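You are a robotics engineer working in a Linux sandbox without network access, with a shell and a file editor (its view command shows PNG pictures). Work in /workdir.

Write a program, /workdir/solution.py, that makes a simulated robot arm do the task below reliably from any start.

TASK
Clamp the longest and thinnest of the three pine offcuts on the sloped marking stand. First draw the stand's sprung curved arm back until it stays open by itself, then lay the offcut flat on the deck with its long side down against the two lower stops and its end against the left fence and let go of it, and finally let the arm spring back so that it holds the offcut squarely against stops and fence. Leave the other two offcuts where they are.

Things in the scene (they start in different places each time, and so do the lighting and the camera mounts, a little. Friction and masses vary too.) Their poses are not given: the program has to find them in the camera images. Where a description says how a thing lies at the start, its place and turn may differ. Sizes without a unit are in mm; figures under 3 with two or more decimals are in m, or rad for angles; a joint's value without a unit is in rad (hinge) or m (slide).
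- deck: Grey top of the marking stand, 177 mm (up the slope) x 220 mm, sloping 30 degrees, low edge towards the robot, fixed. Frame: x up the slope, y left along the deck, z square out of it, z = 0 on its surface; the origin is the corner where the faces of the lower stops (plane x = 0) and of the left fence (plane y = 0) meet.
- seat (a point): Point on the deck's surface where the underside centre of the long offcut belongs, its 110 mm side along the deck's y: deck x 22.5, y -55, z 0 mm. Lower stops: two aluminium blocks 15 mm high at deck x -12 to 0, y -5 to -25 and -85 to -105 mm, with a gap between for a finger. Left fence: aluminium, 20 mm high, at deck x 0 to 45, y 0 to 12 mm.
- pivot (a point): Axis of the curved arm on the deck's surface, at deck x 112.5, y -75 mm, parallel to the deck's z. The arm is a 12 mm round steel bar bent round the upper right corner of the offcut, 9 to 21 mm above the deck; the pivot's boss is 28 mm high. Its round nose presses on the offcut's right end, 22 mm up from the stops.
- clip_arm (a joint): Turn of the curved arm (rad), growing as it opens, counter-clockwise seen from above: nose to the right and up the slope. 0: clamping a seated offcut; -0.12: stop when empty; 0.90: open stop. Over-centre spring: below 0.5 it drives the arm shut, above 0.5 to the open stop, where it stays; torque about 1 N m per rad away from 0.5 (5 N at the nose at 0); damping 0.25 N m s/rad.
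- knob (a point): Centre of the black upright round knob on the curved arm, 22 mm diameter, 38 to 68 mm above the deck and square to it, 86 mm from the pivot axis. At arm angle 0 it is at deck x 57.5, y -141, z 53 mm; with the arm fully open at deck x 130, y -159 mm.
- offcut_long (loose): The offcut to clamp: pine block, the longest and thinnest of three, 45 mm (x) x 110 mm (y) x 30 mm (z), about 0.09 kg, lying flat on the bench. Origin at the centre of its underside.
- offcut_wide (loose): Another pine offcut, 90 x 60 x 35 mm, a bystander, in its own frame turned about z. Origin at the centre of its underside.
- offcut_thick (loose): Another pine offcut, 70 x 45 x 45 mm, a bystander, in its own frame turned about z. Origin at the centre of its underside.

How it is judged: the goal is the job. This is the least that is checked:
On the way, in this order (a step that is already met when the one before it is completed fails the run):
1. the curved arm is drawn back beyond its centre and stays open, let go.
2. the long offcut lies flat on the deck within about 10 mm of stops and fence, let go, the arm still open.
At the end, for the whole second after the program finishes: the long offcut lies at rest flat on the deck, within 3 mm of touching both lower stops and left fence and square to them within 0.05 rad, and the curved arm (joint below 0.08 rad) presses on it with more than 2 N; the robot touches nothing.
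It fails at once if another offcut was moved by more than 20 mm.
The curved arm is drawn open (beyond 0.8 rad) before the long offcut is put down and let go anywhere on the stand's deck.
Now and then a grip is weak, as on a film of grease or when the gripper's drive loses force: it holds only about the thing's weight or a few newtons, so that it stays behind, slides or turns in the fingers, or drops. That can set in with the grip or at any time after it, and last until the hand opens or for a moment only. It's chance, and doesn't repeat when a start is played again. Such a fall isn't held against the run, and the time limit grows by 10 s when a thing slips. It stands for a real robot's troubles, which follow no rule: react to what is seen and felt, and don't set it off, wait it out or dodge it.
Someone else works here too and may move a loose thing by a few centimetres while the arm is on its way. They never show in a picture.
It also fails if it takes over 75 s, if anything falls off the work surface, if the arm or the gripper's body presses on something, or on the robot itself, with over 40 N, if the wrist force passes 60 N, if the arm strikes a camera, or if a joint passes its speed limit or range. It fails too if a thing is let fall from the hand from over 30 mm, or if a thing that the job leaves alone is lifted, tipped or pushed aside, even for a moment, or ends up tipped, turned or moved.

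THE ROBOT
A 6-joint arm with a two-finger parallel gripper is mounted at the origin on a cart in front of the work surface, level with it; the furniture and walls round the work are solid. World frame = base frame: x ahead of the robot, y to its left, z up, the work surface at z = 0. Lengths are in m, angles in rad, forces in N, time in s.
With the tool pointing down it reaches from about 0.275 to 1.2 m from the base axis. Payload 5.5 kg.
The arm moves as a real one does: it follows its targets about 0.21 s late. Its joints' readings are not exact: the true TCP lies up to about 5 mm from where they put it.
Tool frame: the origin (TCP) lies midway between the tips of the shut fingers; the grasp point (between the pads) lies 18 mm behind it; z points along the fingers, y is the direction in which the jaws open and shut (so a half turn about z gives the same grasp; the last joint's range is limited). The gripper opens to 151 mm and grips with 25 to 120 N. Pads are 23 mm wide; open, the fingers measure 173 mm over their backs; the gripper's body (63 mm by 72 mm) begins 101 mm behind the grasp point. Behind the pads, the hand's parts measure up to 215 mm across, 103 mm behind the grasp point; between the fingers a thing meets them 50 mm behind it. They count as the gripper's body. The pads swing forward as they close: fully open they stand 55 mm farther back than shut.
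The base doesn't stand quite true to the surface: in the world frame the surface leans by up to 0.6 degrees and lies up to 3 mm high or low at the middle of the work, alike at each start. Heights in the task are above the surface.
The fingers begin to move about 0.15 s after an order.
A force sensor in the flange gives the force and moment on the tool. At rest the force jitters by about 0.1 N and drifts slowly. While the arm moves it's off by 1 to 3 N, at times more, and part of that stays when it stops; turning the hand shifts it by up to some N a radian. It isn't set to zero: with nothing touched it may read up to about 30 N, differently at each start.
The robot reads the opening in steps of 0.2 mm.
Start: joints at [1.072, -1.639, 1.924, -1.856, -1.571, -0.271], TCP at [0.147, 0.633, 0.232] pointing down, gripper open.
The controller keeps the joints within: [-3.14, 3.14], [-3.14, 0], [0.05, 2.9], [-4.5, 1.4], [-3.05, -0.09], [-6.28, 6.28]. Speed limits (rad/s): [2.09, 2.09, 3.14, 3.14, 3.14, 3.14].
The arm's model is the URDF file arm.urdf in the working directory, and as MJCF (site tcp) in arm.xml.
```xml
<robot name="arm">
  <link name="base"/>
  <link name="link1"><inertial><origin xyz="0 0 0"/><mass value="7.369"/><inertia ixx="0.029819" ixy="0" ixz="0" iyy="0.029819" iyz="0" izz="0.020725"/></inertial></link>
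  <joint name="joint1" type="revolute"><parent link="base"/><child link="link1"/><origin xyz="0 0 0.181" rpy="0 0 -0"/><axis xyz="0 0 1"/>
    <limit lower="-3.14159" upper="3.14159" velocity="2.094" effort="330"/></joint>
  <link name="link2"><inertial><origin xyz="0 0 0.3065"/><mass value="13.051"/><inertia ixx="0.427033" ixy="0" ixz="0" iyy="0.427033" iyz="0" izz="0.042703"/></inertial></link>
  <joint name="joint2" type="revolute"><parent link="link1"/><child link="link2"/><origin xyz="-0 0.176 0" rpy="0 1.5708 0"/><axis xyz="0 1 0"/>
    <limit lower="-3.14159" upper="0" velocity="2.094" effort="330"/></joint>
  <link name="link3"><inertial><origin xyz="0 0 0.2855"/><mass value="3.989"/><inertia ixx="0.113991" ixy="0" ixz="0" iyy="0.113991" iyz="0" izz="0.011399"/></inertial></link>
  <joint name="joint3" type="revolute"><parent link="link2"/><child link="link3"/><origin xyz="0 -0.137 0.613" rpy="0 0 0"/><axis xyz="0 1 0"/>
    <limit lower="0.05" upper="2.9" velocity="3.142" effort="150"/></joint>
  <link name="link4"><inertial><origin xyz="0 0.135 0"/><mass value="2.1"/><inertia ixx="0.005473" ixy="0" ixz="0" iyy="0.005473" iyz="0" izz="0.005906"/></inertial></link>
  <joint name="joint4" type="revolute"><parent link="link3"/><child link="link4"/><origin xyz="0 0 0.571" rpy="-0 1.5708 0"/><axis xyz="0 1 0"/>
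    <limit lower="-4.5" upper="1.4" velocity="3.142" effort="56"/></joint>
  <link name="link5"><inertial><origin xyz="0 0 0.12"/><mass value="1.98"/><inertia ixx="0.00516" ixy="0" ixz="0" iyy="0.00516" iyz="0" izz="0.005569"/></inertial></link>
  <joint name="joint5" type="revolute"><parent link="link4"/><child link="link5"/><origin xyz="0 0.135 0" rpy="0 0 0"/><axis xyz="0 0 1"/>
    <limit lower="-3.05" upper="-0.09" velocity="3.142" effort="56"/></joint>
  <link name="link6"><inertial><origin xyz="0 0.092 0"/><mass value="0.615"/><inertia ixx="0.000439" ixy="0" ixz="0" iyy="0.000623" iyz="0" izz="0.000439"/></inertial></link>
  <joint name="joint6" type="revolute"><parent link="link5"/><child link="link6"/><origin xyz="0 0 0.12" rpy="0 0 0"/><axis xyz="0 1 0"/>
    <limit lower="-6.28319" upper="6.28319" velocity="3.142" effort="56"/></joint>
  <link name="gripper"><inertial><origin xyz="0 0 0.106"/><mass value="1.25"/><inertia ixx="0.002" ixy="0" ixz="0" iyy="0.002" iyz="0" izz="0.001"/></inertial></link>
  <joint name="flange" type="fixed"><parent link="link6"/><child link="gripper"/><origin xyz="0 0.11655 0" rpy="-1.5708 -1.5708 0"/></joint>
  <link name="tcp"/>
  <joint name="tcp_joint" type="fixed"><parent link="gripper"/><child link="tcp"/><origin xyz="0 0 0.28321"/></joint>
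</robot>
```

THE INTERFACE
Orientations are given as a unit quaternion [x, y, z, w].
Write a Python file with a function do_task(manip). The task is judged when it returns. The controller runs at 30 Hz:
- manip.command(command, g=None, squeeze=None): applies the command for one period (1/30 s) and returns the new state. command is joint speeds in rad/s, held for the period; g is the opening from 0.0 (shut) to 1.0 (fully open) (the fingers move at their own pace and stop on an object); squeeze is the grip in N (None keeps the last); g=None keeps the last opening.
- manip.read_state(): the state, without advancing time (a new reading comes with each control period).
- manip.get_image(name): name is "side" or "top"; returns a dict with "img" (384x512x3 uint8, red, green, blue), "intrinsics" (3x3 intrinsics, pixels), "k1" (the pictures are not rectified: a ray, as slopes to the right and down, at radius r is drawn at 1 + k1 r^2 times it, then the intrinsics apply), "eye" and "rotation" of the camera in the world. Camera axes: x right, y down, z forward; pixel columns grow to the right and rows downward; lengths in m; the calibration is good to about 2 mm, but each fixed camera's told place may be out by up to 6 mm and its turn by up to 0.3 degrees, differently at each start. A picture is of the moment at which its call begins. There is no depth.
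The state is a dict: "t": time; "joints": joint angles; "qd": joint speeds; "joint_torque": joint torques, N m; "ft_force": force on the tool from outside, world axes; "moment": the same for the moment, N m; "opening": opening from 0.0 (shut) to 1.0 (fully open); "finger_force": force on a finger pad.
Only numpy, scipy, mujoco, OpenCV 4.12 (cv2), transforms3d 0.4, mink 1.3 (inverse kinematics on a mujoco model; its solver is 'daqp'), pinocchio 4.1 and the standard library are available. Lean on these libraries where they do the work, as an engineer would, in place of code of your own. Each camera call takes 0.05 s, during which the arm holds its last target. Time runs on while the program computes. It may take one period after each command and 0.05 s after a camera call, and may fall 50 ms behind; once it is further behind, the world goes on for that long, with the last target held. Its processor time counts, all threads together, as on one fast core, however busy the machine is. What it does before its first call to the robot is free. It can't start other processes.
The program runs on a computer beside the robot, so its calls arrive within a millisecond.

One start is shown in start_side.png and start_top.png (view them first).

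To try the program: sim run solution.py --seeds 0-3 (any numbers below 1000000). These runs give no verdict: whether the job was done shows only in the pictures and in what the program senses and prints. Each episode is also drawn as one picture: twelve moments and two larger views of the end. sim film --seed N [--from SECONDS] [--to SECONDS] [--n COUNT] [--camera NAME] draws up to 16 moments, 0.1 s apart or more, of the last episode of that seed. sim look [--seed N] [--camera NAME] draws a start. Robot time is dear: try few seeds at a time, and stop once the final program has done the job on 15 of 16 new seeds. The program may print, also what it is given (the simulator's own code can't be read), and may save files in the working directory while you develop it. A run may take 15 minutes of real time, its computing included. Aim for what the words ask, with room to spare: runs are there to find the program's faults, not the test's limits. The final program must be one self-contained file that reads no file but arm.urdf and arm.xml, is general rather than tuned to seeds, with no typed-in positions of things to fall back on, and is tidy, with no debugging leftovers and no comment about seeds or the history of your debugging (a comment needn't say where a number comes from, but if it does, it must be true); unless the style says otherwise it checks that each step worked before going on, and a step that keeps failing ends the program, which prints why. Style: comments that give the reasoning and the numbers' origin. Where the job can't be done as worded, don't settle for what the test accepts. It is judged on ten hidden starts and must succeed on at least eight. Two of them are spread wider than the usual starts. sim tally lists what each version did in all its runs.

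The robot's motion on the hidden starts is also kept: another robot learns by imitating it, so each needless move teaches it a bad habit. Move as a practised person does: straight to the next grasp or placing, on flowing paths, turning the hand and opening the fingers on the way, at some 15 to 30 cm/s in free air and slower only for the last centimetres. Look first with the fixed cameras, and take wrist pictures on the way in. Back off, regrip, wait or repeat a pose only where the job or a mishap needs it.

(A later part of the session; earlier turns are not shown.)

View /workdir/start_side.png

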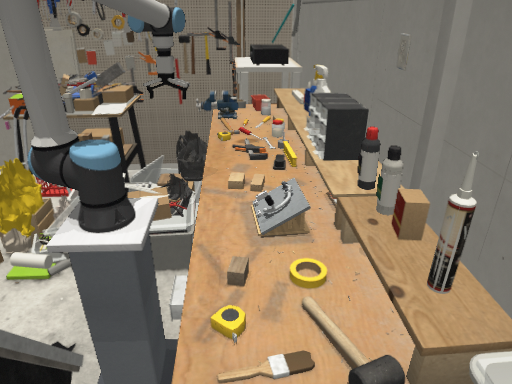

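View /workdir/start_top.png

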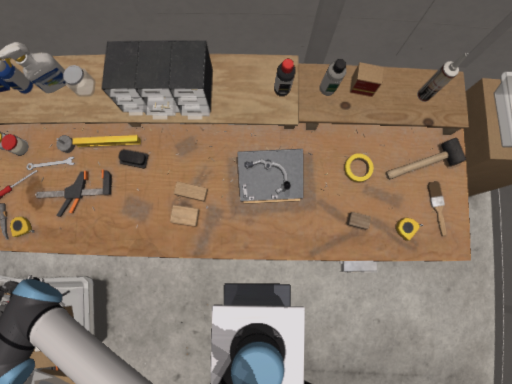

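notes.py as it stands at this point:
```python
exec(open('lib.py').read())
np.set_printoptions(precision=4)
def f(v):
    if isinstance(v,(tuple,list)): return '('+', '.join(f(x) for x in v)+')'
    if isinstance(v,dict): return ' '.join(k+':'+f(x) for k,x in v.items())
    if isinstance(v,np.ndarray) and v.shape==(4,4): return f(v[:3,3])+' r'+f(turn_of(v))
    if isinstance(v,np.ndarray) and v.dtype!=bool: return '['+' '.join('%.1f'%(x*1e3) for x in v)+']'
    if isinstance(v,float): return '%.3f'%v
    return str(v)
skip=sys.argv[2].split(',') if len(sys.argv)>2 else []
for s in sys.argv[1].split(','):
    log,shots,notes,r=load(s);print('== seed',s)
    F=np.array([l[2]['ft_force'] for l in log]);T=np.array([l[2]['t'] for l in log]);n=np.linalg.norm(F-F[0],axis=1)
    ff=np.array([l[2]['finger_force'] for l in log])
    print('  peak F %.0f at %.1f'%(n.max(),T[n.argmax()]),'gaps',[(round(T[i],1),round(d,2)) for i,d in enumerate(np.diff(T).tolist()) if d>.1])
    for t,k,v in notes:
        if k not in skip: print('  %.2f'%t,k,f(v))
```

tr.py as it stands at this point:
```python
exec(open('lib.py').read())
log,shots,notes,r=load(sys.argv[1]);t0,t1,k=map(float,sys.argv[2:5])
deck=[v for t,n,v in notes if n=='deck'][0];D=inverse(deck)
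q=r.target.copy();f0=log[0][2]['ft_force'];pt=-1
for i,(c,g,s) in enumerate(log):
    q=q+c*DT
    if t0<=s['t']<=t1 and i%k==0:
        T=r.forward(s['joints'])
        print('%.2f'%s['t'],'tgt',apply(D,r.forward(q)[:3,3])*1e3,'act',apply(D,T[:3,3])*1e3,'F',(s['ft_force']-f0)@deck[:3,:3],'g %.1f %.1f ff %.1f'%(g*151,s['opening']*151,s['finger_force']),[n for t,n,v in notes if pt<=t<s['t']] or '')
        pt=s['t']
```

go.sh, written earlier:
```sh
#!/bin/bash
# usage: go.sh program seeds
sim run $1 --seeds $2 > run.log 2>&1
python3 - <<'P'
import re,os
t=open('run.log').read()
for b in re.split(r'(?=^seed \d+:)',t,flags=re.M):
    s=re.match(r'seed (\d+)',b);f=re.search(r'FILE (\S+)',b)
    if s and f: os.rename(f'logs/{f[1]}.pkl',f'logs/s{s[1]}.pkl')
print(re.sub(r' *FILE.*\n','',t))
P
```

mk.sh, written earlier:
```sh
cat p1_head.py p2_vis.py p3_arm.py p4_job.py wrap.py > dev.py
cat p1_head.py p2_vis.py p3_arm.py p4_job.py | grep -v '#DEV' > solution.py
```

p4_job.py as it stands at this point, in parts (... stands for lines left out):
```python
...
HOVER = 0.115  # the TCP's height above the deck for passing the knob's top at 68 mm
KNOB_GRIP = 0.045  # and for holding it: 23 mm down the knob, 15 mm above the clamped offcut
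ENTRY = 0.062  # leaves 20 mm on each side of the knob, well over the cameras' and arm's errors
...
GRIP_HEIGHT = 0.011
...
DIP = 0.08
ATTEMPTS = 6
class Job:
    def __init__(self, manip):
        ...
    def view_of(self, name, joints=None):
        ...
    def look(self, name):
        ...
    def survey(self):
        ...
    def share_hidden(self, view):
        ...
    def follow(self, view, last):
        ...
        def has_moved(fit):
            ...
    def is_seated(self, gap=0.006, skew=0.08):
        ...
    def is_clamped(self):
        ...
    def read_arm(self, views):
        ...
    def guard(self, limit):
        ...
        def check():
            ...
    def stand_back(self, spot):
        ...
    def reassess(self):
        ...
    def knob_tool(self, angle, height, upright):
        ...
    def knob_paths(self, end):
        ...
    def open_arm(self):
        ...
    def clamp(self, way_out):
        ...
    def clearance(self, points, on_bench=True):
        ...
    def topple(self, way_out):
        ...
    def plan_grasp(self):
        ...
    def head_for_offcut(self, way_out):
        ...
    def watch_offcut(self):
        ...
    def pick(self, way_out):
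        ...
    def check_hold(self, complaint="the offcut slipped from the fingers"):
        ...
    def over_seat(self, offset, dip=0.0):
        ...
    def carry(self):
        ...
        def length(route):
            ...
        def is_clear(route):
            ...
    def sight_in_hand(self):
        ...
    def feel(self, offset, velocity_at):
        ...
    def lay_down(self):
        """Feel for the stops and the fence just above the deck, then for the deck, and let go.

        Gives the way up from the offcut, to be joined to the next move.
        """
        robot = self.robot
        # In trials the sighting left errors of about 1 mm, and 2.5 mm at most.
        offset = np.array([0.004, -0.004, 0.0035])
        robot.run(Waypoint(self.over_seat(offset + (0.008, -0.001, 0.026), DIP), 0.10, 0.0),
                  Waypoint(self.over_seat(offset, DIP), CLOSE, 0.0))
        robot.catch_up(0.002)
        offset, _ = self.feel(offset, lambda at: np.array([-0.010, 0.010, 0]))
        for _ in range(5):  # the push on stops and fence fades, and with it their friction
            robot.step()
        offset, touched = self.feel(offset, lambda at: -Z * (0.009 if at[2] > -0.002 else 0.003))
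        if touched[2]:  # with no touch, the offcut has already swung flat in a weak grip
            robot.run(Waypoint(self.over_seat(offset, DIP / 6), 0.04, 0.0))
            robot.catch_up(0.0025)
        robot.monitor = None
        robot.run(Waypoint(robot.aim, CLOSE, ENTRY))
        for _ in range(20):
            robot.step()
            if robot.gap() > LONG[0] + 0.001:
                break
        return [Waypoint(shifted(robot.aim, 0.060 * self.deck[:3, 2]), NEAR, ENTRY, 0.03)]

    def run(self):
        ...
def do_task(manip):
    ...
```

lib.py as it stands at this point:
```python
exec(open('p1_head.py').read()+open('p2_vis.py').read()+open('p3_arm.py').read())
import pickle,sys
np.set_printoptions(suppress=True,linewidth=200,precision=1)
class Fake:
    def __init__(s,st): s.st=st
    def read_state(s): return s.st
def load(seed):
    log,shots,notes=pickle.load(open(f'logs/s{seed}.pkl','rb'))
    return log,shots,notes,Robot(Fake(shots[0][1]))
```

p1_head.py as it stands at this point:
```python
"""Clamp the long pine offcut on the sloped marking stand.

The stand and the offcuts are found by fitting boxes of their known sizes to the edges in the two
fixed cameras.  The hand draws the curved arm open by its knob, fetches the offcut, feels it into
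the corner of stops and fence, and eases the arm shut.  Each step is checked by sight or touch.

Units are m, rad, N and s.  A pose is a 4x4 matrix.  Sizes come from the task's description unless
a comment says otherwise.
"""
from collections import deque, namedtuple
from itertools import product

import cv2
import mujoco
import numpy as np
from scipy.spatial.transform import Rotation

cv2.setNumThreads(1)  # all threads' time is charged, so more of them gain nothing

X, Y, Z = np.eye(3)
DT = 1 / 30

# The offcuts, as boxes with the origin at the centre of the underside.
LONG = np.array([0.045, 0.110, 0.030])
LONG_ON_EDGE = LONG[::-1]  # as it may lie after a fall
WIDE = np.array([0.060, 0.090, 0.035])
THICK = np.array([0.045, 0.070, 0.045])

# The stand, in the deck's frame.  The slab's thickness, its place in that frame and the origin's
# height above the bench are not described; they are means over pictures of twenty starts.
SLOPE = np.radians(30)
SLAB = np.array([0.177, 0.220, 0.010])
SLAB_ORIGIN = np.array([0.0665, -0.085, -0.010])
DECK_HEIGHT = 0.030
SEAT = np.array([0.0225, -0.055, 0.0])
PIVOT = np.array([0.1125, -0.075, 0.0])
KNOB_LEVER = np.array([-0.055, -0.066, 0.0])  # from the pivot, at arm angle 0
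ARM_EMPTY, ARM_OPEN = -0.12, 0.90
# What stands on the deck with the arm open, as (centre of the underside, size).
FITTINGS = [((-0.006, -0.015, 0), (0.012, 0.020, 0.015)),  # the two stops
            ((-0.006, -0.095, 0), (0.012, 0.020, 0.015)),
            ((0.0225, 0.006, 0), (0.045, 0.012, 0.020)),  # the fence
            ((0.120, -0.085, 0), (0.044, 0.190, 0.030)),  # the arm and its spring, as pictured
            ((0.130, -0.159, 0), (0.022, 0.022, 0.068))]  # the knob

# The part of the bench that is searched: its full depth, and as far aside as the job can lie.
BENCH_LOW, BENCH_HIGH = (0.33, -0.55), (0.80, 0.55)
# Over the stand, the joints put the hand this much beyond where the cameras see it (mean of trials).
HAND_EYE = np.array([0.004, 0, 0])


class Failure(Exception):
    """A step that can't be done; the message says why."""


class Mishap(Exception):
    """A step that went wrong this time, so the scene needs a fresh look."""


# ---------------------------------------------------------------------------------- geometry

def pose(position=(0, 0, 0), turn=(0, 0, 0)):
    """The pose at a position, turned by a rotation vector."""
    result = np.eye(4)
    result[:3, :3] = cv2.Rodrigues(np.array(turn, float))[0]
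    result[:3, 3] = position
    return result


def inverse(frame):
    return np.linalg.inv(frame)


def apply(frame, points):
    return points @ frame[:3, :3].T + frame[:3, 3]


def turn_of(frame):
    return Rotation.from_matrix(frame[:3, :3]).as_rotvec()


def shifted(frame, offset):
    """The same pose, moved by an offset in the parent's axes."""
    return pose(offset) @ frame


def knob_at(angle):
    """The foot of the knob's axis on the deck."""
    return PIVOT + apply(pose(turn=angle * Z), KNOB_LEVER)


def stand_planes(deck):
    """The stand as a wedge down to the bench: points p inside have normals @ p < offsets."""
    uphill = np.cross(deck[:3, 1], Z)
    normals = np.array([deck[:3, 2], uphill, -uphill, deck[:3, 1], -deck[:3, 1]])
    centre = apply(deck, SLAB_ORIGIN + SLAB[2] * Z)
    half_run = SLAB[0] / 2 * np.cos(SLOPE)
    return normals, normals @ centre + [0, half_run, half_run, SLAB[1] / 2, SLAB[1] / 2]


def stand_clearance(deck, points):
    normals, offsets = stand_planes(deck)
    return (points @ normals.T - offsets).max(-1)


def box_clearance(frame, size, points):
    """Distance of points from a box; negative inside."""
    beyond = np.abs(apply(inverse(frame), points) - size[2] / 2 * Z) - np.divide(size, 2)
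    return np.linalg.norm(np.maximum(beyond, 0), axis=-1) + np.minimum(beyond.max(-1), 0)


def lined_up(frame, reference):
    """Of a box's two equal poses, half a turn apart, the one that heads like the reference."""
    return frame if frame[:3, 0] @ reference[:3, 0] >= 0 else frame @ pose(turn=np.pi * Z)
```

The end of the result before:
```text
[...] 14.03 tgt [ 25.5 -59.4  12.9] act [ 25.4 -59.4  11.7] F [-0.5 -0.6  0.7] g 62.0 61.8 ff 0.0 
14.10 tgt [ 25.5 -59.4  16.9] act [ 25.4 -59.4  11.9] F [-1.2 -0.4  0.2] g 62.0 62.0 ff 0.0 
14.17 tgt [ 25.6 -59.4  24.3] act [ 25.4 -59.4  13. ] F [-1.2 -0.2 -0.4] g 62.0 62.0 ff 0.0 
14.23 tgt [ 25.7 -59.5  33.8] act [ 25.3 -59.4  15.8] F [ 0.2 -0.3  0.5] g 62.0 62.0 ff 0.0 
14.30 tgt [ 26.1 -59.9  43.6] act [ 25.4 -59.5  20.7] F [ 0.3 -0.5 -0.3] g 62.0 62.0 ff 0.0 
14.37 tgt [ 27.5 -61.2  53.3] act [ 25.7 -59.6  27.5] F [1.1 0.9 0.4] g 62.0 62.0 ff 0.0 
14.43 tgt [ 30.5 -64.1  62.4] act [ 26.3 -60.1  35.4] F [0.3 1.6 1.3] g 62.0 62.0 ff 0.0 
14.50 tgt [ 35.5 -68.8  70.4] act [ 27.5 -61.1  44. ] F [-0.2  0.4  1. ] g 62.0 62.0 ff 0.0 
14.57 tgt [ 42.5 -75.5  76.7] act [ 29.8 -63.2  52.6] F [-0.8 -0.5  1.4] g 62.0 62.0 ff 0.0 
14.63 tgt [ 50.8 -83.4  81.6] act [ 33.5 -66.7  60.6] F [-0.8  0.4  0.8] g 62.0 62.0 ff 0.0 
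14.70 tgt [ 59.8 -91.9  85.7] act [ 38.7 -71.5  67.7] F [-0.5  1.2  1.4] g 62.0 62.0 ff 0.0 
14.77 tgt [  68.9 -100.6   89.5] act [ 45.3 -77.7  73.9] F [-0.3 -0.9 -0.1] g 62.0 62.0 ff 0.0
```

```bash
cd /workdir; python3 - <<'E'
def rep(s,a,b):
    assert s.count(a)==1,a
    return s.replace(a,b)
s=open('p4_job.py').read()
s=rep(s,'''            robot.run(Waypoint(self.over_seat(offset, DIP / 6), 0.04, 0.0))
            robot.catch_up(0.0025)
''','''            # Leaning, it met the fence at the fence's top, 20 mm up; levelled, it can go further.
            robot.run(Waypoint(self.over_seat(offset + 0.015 * DIP * Y, DIP / 6), 0.025, 0.0))
''')
open('p4_job.py','w').write(s)
s=open('p1_head.py').read()
s=rep(s,"np.array([0.004, 0, 0])","np.array([0.005, 0, 0])")
open('p1_head.py','w').write(s)
E
cat > drop.py <<'E'

_cmd=_M.command
def _c(s,c,g=None,squeeze=None):
    if not hasattr(s,'t0'):
        s.t0=None;s.T=np.random.default_rng(int(s.shots[0][2]['eye'][0]*1e7)+SALT).uniform(LO,HI)
    if s.t0 is None and s.st['finger_force']>20 and g<.1: s.t0=s.st['t'];print('drop at %.1f'%(s.t0+s.T))
    if s.t0 and 0<s.st['t']-s.t0-s.T<DUR: g=GG
    return _cmd(s,c,g,squeeze)
_M.command=_c
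E
sh mk.sh; (cat dev.py drop.py; echo "SALT=0;LO=.6;HI=2.6;DUR=.3;GG=.32") > devd.py; ./go.sh devd.py 20-27; python3 notes.py 20,21,22,23,24,25,26,27 pine,sh,others,long,follow,angle,hidden,touch,route | cut -c1-130
```

```text
seed 20: ran (25.3 s, 0.78 s of it while the program computed)
  peaks (forces smoothed over 0.04 s; joint_speed as a share of its limit): {'wrist_N': 13.68, 'joint_speed': 0.41}; upsets: ['offcut_long was moved 26 mm at 2.3 s']
  printed:
    drop at 9.9
    At 10.6 s the offcut slipped from the fingers; looking again.
    The long offcut is clamped.
seed 21: stopped at 11.50 s: the force at the wrist passed 60 N (11.5 s, 0.33 s of it while the program computed)
  peaks (forces smoothed over 0.04 s; joint_speed as a share of its limit): {'wrist_N': 70.55, 'joint_speed': 0.36}
  printed:
    drop at 10.8
    At 11.3 s the offcut slipped from the fingers; looking again.
seed 22: ran (25.08 s, 0.72 s of it while the program computed)
  peaks (forces smoothed over 0.04 s; joint_speed as a share of its limit): {'wrist_N': 15.42, 'joint_speed': 0.44}
  printed:
    drop at 10.1
    At 10.6 s the offcut slipped from the fingers; looking again.
    The long offcut is clamped.
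seed 23: ran (24.07 s, 0.76 s of it while the program computed)
  peaks (forces smoothed over 0.04 s; joint_speed as a share of its limit): {'wrist_N': 15.64, 'joint_speed': 0.42}; upsets: ['offcut_long was moved 27 mm at 4.2 s']
  printed:
    drop at 8.7
    At 9.2 s the offcut slipped from the fingers; looking again.
    The long offcut is clamped.
seed 24: ran (26.36 s, 0.62 s of it while the program computed)
  peaks (forces smoothed over 0.04 s; joint_speed as a share of its limit): {'wrist_N': 16.09, 'joint_speed': 0.42}; upsets: ['offcut_long was moved 35 mm at 1.7 s']
  printed:
    drop at 11.5
    At 12.1 s the offcut slipped from the fingers; looking again.
    The long offcut is clamped.
seed 25: ran (27.36 s, 0.31 s of it while the program computed)
  peaks (forces smoothed over 0.04 s; joint_speed as a share of its limit): {'wrist_N': 14.92, 'joint_speed': 0.51}
  printed:
    drop at 10.9
    At 11.4 s the offcut slipped from the fingers; looking again.
    The long offcut is clamped.
seed 26: ran (24.44 s, 0.29 s of it while the program computed)
  peaks (forces smoothed over 0.04 s; joint_speed as a share of its limit): {'wrist_N': 37.44, 'joint_speed': 0.52}
  printed:
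    drop at 9.1
    At 9.7 s the offcut slipped from the fingers; looking again.
    The long offcut is clamped.
seed 27: stopped at 11.05 s: the force at the wrist passed 60 N (11.05 s, 0.31 s of it while the program computed)
  peaks (forces smoothed over 0.04 s; joint_speed as a share of its limit): {'wrist_N': 76.49, 'joint_speed': 0.41}; upsets: ['offcut_long was moved 32 mm at 2.4 s']
  printed:
    drop at 10.5
seed 20 drawn, picture: /workdir/pics/film_56_20.png
seed 21 drawn, picture: /workdir/pics/film_56_21.png
seed 22 drawn, picture: /workdir/pics/film_56_22.png
seed 23 drawn, picture: /workdir/pics/film_56_23.png
seed 24 drawn, picture: /workdir/pics/film_56_24.png
seed 25 drawn, picture: /workdir/pics/film_56_25.png
seed 26 drawn, picture: /workdir/pics/film_56_26.png
seed 27 drawn, picture: /workdir/pics/film_56_27.png
8 run

== seed 20
  peak F 33 at 15.9 gaps [(np.float64(10.2), 0.19), (np.float64(11.0), 0.13), (np.float64(12.7), 0.53)]
  0.00 deck [538.8 81.2 30.0] r[3.1 -523.6 11.7]
  4.94 seated ((0.933, 1.159, 1.000), [-19.7 216.7 -36.3], [146.5 509.7 546.6])
  4.94 grasp ([100.0 0.0 0.0], 0.028, 0.029, [0.0 0.0 -0.0])
  6.42 search ((1.000, 1.162, 1.000), [-10.0 24.8])
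  6.42 moved (True, False, False)
  6.42 grasp ([90.0 0.0 -16.0], 0.022, 0.019, [0.0 0.0 -0.0])
  10.18 inhand ((0.941, 1.201, 0.562), [-4.0 4.7 6.5], [150.0 0.0 -0.0], [554.4 68.3 87.4] r[5.4 -422.6 121.9])
  11.00 stayed ((0.333, 0.427, 1.000), [5.9 -13.6])
  12.67 found ([429.9 25.4 0.0] r[0.0 0.0 1202.1], ([45.0 110.0 30.0], 1.000, 1.072, 1.000))
  12.67 seated ((1.000, 1.072, 1.000), [-132.4 0.4 28.8], [311.2 459.8 1161.5])
  12.67 grasp ([100.0 0.0 0.0], 0.028, 0.056, [0.0 0.0 -0.0])
  17.57 inhand ((1.000, 1.547, 0.625), [-0.4 -4.0 2.4], [0.0 0.0 0.0], [532.9 22.3 86.8] r[-2.4 -425.6 255.4])
  21.58 seated ((1.000, 1.732, 1.000), [-0.8 -2.0 0.0], [-0.0 -0.0 14.4])
  23.90 seated ((1.000, 1.767, 1.000), [-0.0 -1.2 0.0], [-0.0 0.0 24.0])
== seed 21
  peak F 29 at 8.4 gaps []
  0.00 deck [590.0 53.2 30.0] r[-64.9 -520.9 -242.2]
  5.09 seated ((1.000, 1.179, 1.000), [-90.0 -375.0 4.3], [-53.3 521.8 -199.1])
  5.09 grasp ([100.0 0.0 0.0], 0.028, 0.082, [0.0 0.0 -0.0])
  6.47 search ((1.000, 1.234, 1.000), [-1.7 10.8])
  6.47 moved (True, False, False)
  6.47 grasp ([100.0 0.0 0.0], 0.028, 0.080, [0.0 0.0 -0.0])
  10.72 inhand ((1.000, 1.474, 0.688), [0.0 -10.8 -0.7], [0.0 -0.0 0.0], [572.9 -52.9 89.0] r[-58.7 -452.6 -270.3])
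== seed 22
  peak F 31 at 15.5 gaps [(np.float64(11.1), 0.13), (np.float64(12.4), 0.52)]
  0.00 deck [549.6 -12.2 30.0] r[23.0 -523.3 85.9]
  5.33 seated ((1.000, 1.075, 1.000), [-30.4 245.9 -30.1], [73.5 520.1 274.3])
  5.33 grasp ([100.0 0.0 0.0], 0.028, 0.093, [0.0 0.0 -0.0])
  11.07 stayed ((0.167, 0.223, 1.000), [12.6 -3.2])
  12.37 found ([511.9 71.1 0.0] r[0.0 0.0 278.1], ([45.0 110.0 30.0], 1.000, 1.094, 1.000))
  12.37 seated ((1.000, 1.094, 1.000), [-63.7 141.4 -10.9], [49.8 522.0 185.8])
  12.37 grasp ([100.0 0.0 0.0], 0.028, 0.057, [0.0 0.0 -0.0])
  17.02 inhand ((1.000, 1.453, 0.562), [-0.0 0.0 0.0], [0.0 0.0 0.0], [555.4 -25.4 91.1] r[22.8 -359.6 144.3])
  21.37 seated ((1.000, 1.867, 1.000), [0.0 0.0 0.0], [-0.0 -0.0 -0.0])
  23.68 seated ((1.000, 1.875, 1.000), [0.0 0.8 0.0], [-0.0 -0.0 -0.0])
== seed 23
  peak F 29 at 7.9 gaps [(np.float64(9.7), 0.13), (np.float64(11.0), 0.54)]
  0.00 deck [498.1 98.3 30.0] r[-61.7 -521.2 -230.1]
  4.75 seated ((1.000, 1.201, 1.000), [33.9 -359.7 -67.2], [28.7 523.1 106.9])
  4.75 grasp ([100.0 0.0 0.0], 0.028, 0.027, [0.0 0.0 -0.0])
  5.97 search ((1.000, 1.189, 1.000), [19.2 18.8])
  5.97 moved (True, False, False)
  5.97 grasp ([100.0 0.0 0.0], 0.028, 0.026, [0.0 0.0 -0.0])
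  9.70 stayed ((0.031, 0.179, 1.000), [7.2 9.9])
  10.97 found ([478.5 -243.7 0.0] r[0.0 0.0 -571.6], ([45.0 110.0 30.0], 1.000, 1.132, 1.000))
  10.97 seated ((1.000, 1.132, 1.000), [15.1 -282.1 -56.4], [-88.0 518.6 -328.3])
  10.97 grasp ([100.0 0.0 0.0], 0.028, 0.060, [0.0 0.0 -0.0])
  16.01 inhand ((0.957, 1.608, 0.750), [-1.1 -1.0 -0.8], [-0.0 0.0 0.0], [487.0 -10.4 94.5] r[-61.8 -510.8 -234.9])
  20.32 seated ((1.000, 1.774, 0.750), [-0.8 -0.8 0.0], [-0.0 -0.0 -9.6])
  22.61 seated ((1.000, 1.783, 1.000), [-0.0 -0.8 0.0], [0.0 0.0 0.0])
== seed 24
  peak F 33 at 9.5 gaps [(np.float64(12.5), 0.13), (np.float64(13.8), 0.52)]
  0.00 deck [602.1 -2.6 30.0] r[2.1 -523.6 8.0]
  5.27 seated ((1.000, 1.398, 1.000), [-169.2 387.2 50.1], [-145.5 509.9 -542.9])
  5.27 grasp ([100.0 0.0 0.0], 0.028, 0.067, [0.0 0.0 -0.0])
  7.48 search ((1.000, 1.569, 1.000), [-18.0 -28.0])
  7.48 moved (True, False, False)
  7.48 grasp ([100.0 0.0 0.0], 0.028, 0.083, [0.0 0.0 -0.0])
  12.50 stayed ((0.032, 0.082, 1.000), [-13.7 5.1])
  13.80 found ([540.7 41.0 0.0] r[0.0 0.0 -654.5], ([45.0 110.0 30.0], 1.000, 1.160, 1.000))
  13.80 seated ((1.000, 1.160, 1.000), [-90.4 99.0 4.5], [-173.4 504.1 -647.2])
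  13.80 grasp ([60.0 0.0 -8.0], 0.007, 0.008, [0.0 0.0 -0.0])
  18.19 inhand ((1.000, 1.238, 0.533), [-3.8 0.0 0.4], [0.0 -0.0 0.0], [597.6 -29.6 83.5] r[13.6 -362.6 -202.6])
  22.74 seated ((1.000, 2.066, 1.000), [-1.2 -0.6 0.0], [0.0 0.0 -0.0])
  24.96 seated ((1.000, 2.052, 1.000), [-1.2 -0.8 0.0], [0.0 0.0 -0.0])
== seed 25
  peak F 28 at 17.4 gaps [(np.float64(12.0), 0.13), (np.float64(13.7), 0.38)]
  0.00 deck [512.2 30.7 30.0] r[-20.1 -523.3 -75.0]
  4.83 seated ((1.000, 1.233, 1.000), [-39.9 337.9 -24.6], [165.9 505.8 619.2])
  4.83 grasp ([100.0 0.0 0.0], 0.028, 0.044, [0.0 0.0 -0.0])
  7.33 search ((0.875, 1.069, 1.000), [6.0 4.4])
  7.68 search ((0.875, 1.059, 1.000), [6.0 4.0])
  10.93 inhand ((0.900, 1.220, 0.625), [-0.5 2.3 0.4], [-0.0 -0.0 0.0], [527.4 16.8 89.3] r[-14.8 -452.2 12.6])
  12.05 stayed ((0.182, 0.178, 1.000), [-10.3 15.7])
  13.72 found ([404.0 2.0 0.0] r[0.0 0.0 -1546.8], ([45.0 110.0 30.0], 0.967, 1.162, 1.000))
  13.72 seated ((0.967, 1.162, 1.000), [-129.1 18.1 26.9], [-384.2 425.0 -1433.7])
  13.72 grasp ([100.0 0.0 0.0], 0.028, 0.069, [0.0 0.0 -0.0])
  19.23 inhand ((0.955, 1.356, 0.750), [-0.8 0.5 -0.3], [-0.0 0.0 0.0], [505.7 -25.2 87.7] r[-11.1 -445.9 -328.5])
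  23.64 seated ((1.000, 1.637, 1.000), [-1.7 0.0 0.0], [-0.0 -0.0 -7.7])
  25.96 seated ((1.000, 1.675, 1.000), [-1.2 -0.8 0.0], [0.0 -0.0 -9.6])
== seed 26
  peak F 39 at 19.3 gaps [(np.float64(10.1), 0.13), (np.float64(11.5), 0.28)]
  0.00 deck [501.2 -12.6 30.0] r[31.8 -522.9 118.7]
  5.08 seated ((1.000, 1.029, 1.000), [-140.4 -219.3 33.4], [-190.5 500.1 -711.0])
  5.08 grasp ([100.0 0.0 0.0], 0.028, 0.092, [0.0 0.0 -0.0])
  10.13 stayed ((0.194, 0.282, 1.000), [-13.3 13.8])
  11.50 found ([445.9 -204.5 0.0] r[0.0 0.0 -189.8], ([45.0 110.0 30.0], 1.000, 1.103, 1.000))
  11.50 seated ((1.000, 1.103, 1.000), [-105.1 -128.8 13.1], [-81.5 519.3 -304.1])
  11.50 grasp ([70.0 0.0 0.0], 0.013, 0.012, [0.0 0.0 -0.0])
  15.57 inhand ((0.900, 1.413, 0.625), [-4.2 -3.7 0.4], [0.0 0.0 -0.0], [502.7 -111.1 84.3] r[24.9 -363.9 21.9])
  20.79 seated ((1.000, 1.724, 1.000), [-0.8 -0.8 0.0], [0.0 -0.0 -0.0])
  23.04 seated ((1.000, 1.718, 1.000), [-0.8 0.0 0.0], [0.0 -0.0 -0.0])
== seed 27
  peak F 70 at 11.0 gaps []
  0.00 deck [613.9 55.1 30.0] r[-26.8 -523.1 -99.9]
  5.17 seated ((1.000, 1.159, 1.000), [-77.4 163.0 -3.0], [-172.5 504.3 -643.8])
  5.17 grasp ([100.0 0.0 0.0], 0.028, 0.033, [0.0 0.0 -0.0])
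  6.53 search ((1.000, 1.088, 1.000), [-32.0 -6.0])
  6.53 moved (True, False, False)
  6.53 grasp ([100.0 0.0 0.0], 0.028, 0.048, [0.0 0.0 -0.0])
  10.18 inhand ((0.955, 1.349, 0.875), [4.7 0.0 -1.9], [-0.0 0.0 -0.0], [610.3 37.7 85.8] r[-12.2 -404.0 -256.7])
```

```bash
cd /workdir; python3 tr.py 21 10.7 11.6 2 | cut -c1-100; python3 tr.py 27 10.4 11.1 2 | cut -c1-100; python3 notes.py 26 pine | tail -9;  python3 tr.py 26 17.0 19.8 3 | cut -c1-100
```

View /workdir/pics/film_56_25.png

```text
10.72 tgt [ 45.1 -72.6  56.5] act [  38.4 -107.    57.4] F [ 1.5 -0.2  0.7] g 0.0 44.1 ff 25.7 ['dec
10.84 tgt [ 46.5 -64.   56. ] act [ 42.  -88.9  56.6] F [ 1.1  0.9 -0.6] g 48.3 44.1 ff 25.7 ['inhan
10.91 tgt [ 46.2 -59.5  54.9] act [ 43.5 -80.4  56.3] F [0.7 1.2 0.1] g 48.3 44.1 ff 25.7 
10.97 tgt [ 43.8 -56.7  52.7] act [ 44.7 -73.1  55.9] F [0.9 0.6 1.4] g 48.3 45.5 ff 0.0 
11.04 tgt [ 40.2 -53.5  49.5] act [ 44.9 -67.2  55. ] F [1.7 0.1 1.7] g 48.3 48.4 ff 0.0 
11.11 tgt [ 36.8 -50.5  45.8] act [ 43.9 -62.4  53.4] F [ 3.  -0.8  0.7] g 48.3 48.4 ff 0.0 
11.18 tgt [ 34.2 -48.7  41.8] act [ 41.9 -58.3  51.1] F [ 2.7 -0.1 -0.2] g 0.0 48.4 ff 0.0 
11.24 tgt [ 32.4 -47.9  37.6] act [ 39.4 -54.9  48.2] F [2.1 1.  0.7] g 0.0 48.4 ff 0.0 
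11.31 tgt [ 31.  -47.7  33.1] act [ 37.  -52.2  44.8] F [ 2.3  0.8 -0.7] g 0.0 41.9 ff 0.0 
11.38 tgt [ 29.6 -47.5  28.8] act [ 34.9 -50.3  41.1] F [1.2 0.3 1.9] g 0.1 31.3 ff 0.8 
11.44 tgt [ 28.4 -47.3  26. ] act [ 33.3 -49.3  37.2] F [ 2.   0.3 -0. ] g 1.6 20.7 ff 0.0 
10.43 tgt [ 42.3 -59.6  53.2] act [ 41.5 -48.   56.5] F [1.  0.8 1.5] g 0.0 44.1 ff 26.1 ['deck', 's
10.49 tgt [ 37.4 -59.3  50.4] act [ 42.6 -52.8  55.5] F [ 0.6 -0.9  0.8] g 0.0 44.1 ff 26.1 
10.56 tgt [ 32.7 -59.   47.2] act [ 41.6 -55.7  53.9] F [ 1.4 -0.2  0.9] g 48.3 44.1 ff 26.1 
10.62 tgt [ 29.5 -58.7  43.5] act [ 39.2 -57.3  51.8] F [1.4 0.9 0.9] g 48.3 44.1 ff 26.1 
10.69 tgt [ 27.6 -58.5  39.4] act [ 36.2 -58.1  49.2] F [0.8 0.6 1.4] g 48.3 45.5 ff 0.0 
10.76 tgt [ 26.2 -58.3  35. ] act [ 33.1 -58.3  46.1] F [1.5 1.9 2.3] g 48.3 48.4 ff 0.0 
10.82 tgt [ 24.9 -58.2  30.6] act [ 30.5 -58.3  42.5] F [1.2 0.9 2.6] g 48.3 48.4 ff 0.1 
10.89 tgt [ 23.6 -58.   26.4] act [ 28.6 -58.3  38.7] F [ 0.9 -0.   2.5] g 0.0 48.4 ff 0.1 
10.96 tgt [ 22.5 -57.9  23.1] act [ 26.9 -58.2  34.7] F [1.  1.3 3.2] g 0.0 48.4 ff 0.1 
11.03 tgt [ 22.  -57.8  21.4] act [ 25.5 -58.2  30.9] F [-11.5   4.7  68.6] g 0.0 43.7 ff 41.6 
  13.07 follow ((1.000, 1.139, 1.000), [0.3 2.8])
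  14.29 route (2, 0.081)
  15.57 inhand ((0.900, 1.413, 0.625), [-4.2 -3.7 0.4], [0.0 0.0 -0.0], [502.7 -111.1 84.3] r[24.9 -363.9 21.9])
  16.82 touch ([False  True False], [4.3 -4.6 4.2])
  17.39 touch ([ True False False], [-1.3 -5.1 3.5])
  18.79 touch ([False False  True], [-0.8 -5.2 -3.4])
  20.79 seated ((1.000, 1.724, 1.000), [-0.8 -0.8 0.0], [0.0 -0.0 -0.0])
  23.04 angle 0.010
  23.04 seated ((1.000, 1.718, 1.000), [-0.8 0.0 0.0], [0.0 -0.0 -0.0])
17.02 tgt [ 27.1 -55.4  18.1] act [ 29.4 -55.2  18.5] F [ 2.3 -3.4 -0. ] g 0.0 44.1 ff 25.8 ['deck',
17.12 tgt [ 26.1 -55.4  18.1] act [ 28.2 -55.3  18.3] F [ 1.8 -2.  -1. ] g 0.0 44.1 ff 25.8 
17.23 tgt [ 25.1 -55.4  18.1] act [ 27.1 -55.3  18.2] F [ 1.  -0.9 -1.4] g 0.0 44.1 ff 25.8 
17.32 tgt [ 24.1 -55.4  18.1] act [ 26.  -55.4  18.1] F [ 0.7 -0.2 -1.8] g 0.0 44.1 ff 25.8 
17.43 tgt [ 25.9 -55.4  18.1] act [ 25.3 -55.4  18.2] F [ 5.   1.3 -1.8] g 0.0 44.3 ff 19.0 ['touch'
17.52 tgt [ 25.9 -55.4  18.1] act [ 25.3 -55.4  18.2] F [ 3.2  0.9 -2. ] g 0.0 44.3 ff 17.7 
17.62 tgt [ 25.9 -55.4  17.5] act [ 25.5 -55.4  18.2] F [ 0.6  0.5 -2.2] g 0.0 44.3 ff 17.6 
17.73 tgt [ 25.9 -55.4  16.6] act [ 25.6 -55.4  17.9] F [ 0.3 -0.4 -2.3] g 0.0 44.3 ff 17.6 
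17.82 tgt [ 25.9 -55.4  15.7] act [ 25.7 -55.4  17.3] F [ 0.1  0.1 -2. ] g 0.0 44.3 ff 17.6 
17.93 tgt [ 25.9 -55.4  14.8] act [ 25.8 -55.4  16.6] F [ 0.3 -0.2 -2.4] g 0.0 44.3 ff 17.6 
18.02 tgt [ 25.9 -55.4  13.9] act [ 25.8 -55.4  15.7] F [ 0.2 -0.7 -2.2] g 0.0 44.3 ff 17.5 
18.12 tgt [ 25.9 -55.4  13. ] act [ 25.9 -55.4  14.8] F [ 0.9  0.5 -1.9] g 0.0 44.3 ff 17.5 
18.23 tgt [ 25.9 -55.4  12.3] act [ 25.8 -55.4  13.9] F [ 0.3  0.3 -1.5] g 0.0 44.3 ff 17.3 
18.32 tgt [ 25.9 -55.4  12. ] act [ 25.8 -55.4  13.1] F [ 0.3  0.4 -1.7] g 0.0 44.3 ff 17.1 
18.43 tgt [ 25.9 -55.4  11.7] act [ 25.8 -55.4  12.5] F [ 0.6  0.7 -1.8] g 0.0 44.3 ff 17.0 
18.52 tgt [ 25.9 -55.4  11.4] act [ 25.9 -55.4  12.1] F [0.2 1.  0.7] g 0.0 44.3 ff 17.3 
18.62 tgt [ 25.9 -55.4  11.1] act [ 25.9 -55.4  11.8] F [-0.1  0.9  0.5] g 0.0 44.3 ff 17.5 
18.73 tgt [ 25.9 -55.4  10.8] act [ 25.9 -55.4  11.5] F [0.2 0.9 0.5] g 0.0 44.3 ff 17.6 
18.82 tgt [ 25.9 -55.4  11.7] act [ 25.9 -55.4  11.2] F [0.9 0.8 0.7] g 0.0 44.3 ff 17.8 ['touch']
18.93 tgt [ 25.9 -55.3  11.3] act [ 25.8 -55.4  11.2] F [ 0.8  0.1 -1.6] g 0.0 44.3 ff 17.5 
19.02 tgt [ 25.8 -55.2   9.9] act [ 25.8 -55.3  11.2] F [1.  1.4 0. ] g 4.2 44.3 ff 17.7 
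19.12 tgt [ 25.9 -55.1   8.7] act [ 25.8 -55.2  10.6] F [0.8 0.9 0.9] g 31.0 44.3 ff 18.0 
19.23 tgt [ 25.9 -55.1   8.4] act [ 26.4 -55.6  10. ] F [-3.7  7.  32.2] g 57.8 44.3 ff 25.2 
19.32 tgt [ 25.9 -55.1   8.4] act [ 26.7 -55.8   9.5] F [ 1.   0.6 -0.6] g 62.0 45.7 ff 0.0 
19.43 tgt [ 25.9 -55.1   8.8] act [ 26.  -55.2   8.7] F [ 0.5  0.8 -0.7] g 62.0 60.8 ff 0.0 
19.52 tgt [ 26.  -55.2  13.7] act [ 25.9 -55.1   8.8] F [ 1.1  0.7 -0.9] g 62.0 62.0 ff 0.0 
19.62 tgt [ 26.  -55.3  25.8] act [ 25.8 -55.1  11. ] F [ 1.7  0.8 -1.5] g 62.0 62.0 ff 0.0 
19.73 tgt [ 26.5 -55.8  40.5] act [ 25.8 -55.2  17.6] F [ 0.3  0.6 -2. ] g 62.0 62.0 ff 0.0
```

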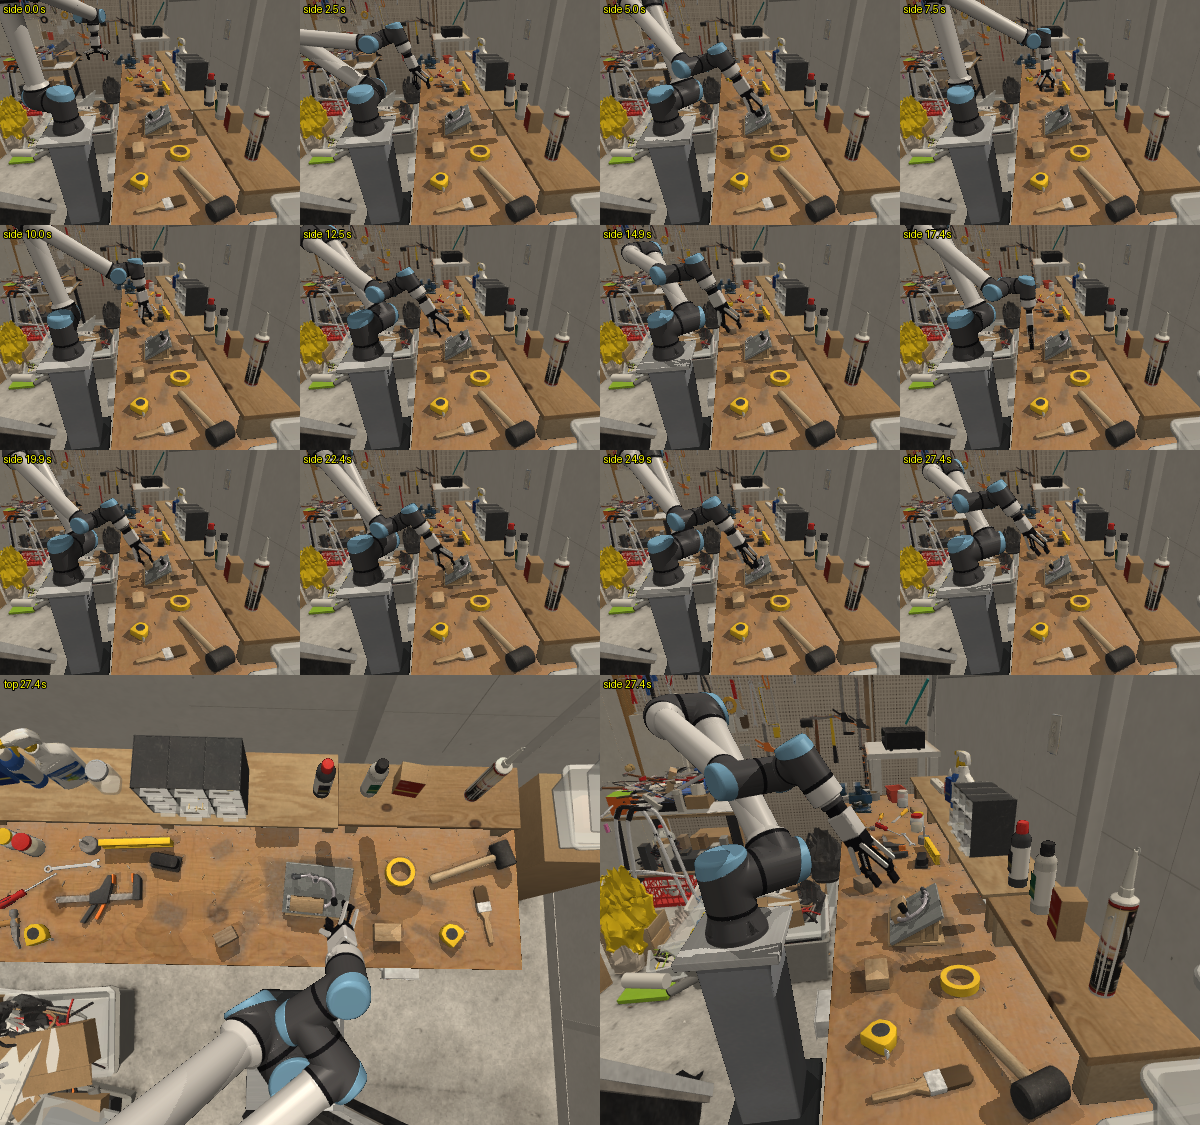

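```bash
cd /workdir; cat > ih.py <<'E'
exec(open('lib.py').read());import time
ims=[]
def draw(v,f):
    im=cv2.resize(v.rgb[...,::-1].astype(np.uint8),None,fx=7,fy=7,interpolation=cv2.INTER_CUBIC)
    P,o=box_edges(LONG,apply(inverse(f),v.eye));h=v.hidden(apply(f,P[:,2]))
    for p,hh in zip(v.pixels(apply(f,P))*7+3,h): cv2.line(im,np.int32(p[0]),np.int32(p[-1]),(0,0,255) if hh else (0,255,0))
    c=np.int32(v.pixels(f[:3,3])*7);ims.append(im[c[1]-200:c[1]+200,c[0]-200:c[0]+200])
def case(s):
    log,shots,notes,r=load(s);N={n:v for t,n,v in notes};T=[t for t,n,v in notes if n=='inhand'][-1]
    sh=[x for x in shots if x[1]['t']<=T+.01][-2:];vs=[];tools=[]
    for n,st,d in sh:
        r.state=st;vs.append(View(d,r.capsules(),N['sh'][n],N['deck'],N['pine'][n]));tools.append(r.tool())
    vs[0].carry_along(tools[1]@inverse(tools[0]))
    truth=np.zeros(3)
    for t,n,v in notes:
        if n=='touch': truth[v[0]]=v[1][v[0]]
    return vs[::-1],N['inhand'][3],N['inhand'][1],truth
if __name__=='__main__':
  for s in (14,15,16,17,18,19,20,22,23,24,25,26):
    vs,exp,got,touch=case(s)
    f=fit_held(vs,exp);true=got-touch-[0,.0013,.001]
    D=lambda f:(inverse(exp)@f.frame)[:3,3]
    ft=fit_box(vs[:1],LONG,exp,(slide(.012*X),slide(.015*Y)))
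    print(s,'true',true*1e3,'err joint',(D(f)-true)*1e3,'%.2f'%f.support,'err top',(D(ft)-true)*1e3)
    if s in(16,26,14,20,15): draw(vs[0],f.frame);draw(vs[1],f.frame)
  cv2.imwrite('z.png',np.vstack([np.hstack(ims[0::2]),np.hstack(ims[1::2])]))
E
python3 ih.py
```

View /workdir/z.png

```text
14 true [-1.7  1.2 -1.8] err joint [-0.7  0.   0. ] 1.00 err top [ 0.3 -0.4  1.8]
15 true [-2.4  2.7 -0.3] err joint [0.6 1.5 0. ] 1.00 err top [0.  1.5 0.3]
16 true [-1.4  0.8 -1.6] err joint [-1.  -1.3 -2. ] 1.00 err top [ 0.4 -1.3  1.6]
17 true [-6.2 -4.5  0.9] err joint [1.  2.5 0. ] 1.00 err top [ 0.7  2.  -0.9]
18 true [-3.1  0.6 -0.9] err joint [0.1 0.1 1.8] 1.00 err top [-0.3  0.1  0.9]
19 true [-1.2  3.7 -0.1] err joint [0.2 0.5 1.2] 1.00 err top [-1.2  0.5  0.1]
20 true [-0.7 -1.7 -2. ] err joint [ 0.3 -2.2  4.4] 1.00 err top [-1.7 -1.7  2. ]
22 true [-0.3  1.  -1.5] err joint [ 0.3 -1.   1.5] 1.00 err top [ 0.3 -1.   1.5]
23 true [-1.3 -1.5 -2.6] err joint [0.3 0.5 1.8] 0.96 err top [-0.4  0.3  2.6]
24 true [-3.4  2.4  0.6] err joint [-0.4 -2.4 -0.2] 1.00 err top [-3.8 -2.4 -0.6]
25 true [-1.5  0.9 -0.9] err joint [ 0.7 -0.4  0.6] 0.95 err top [ 0.5 -0.9  0.9]
26 true [-2.9 -0.4  2.8] err joint [-1.3 -3.3 -2.4] 0.90 err top [-0.9 -2.8 -2.8]
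```

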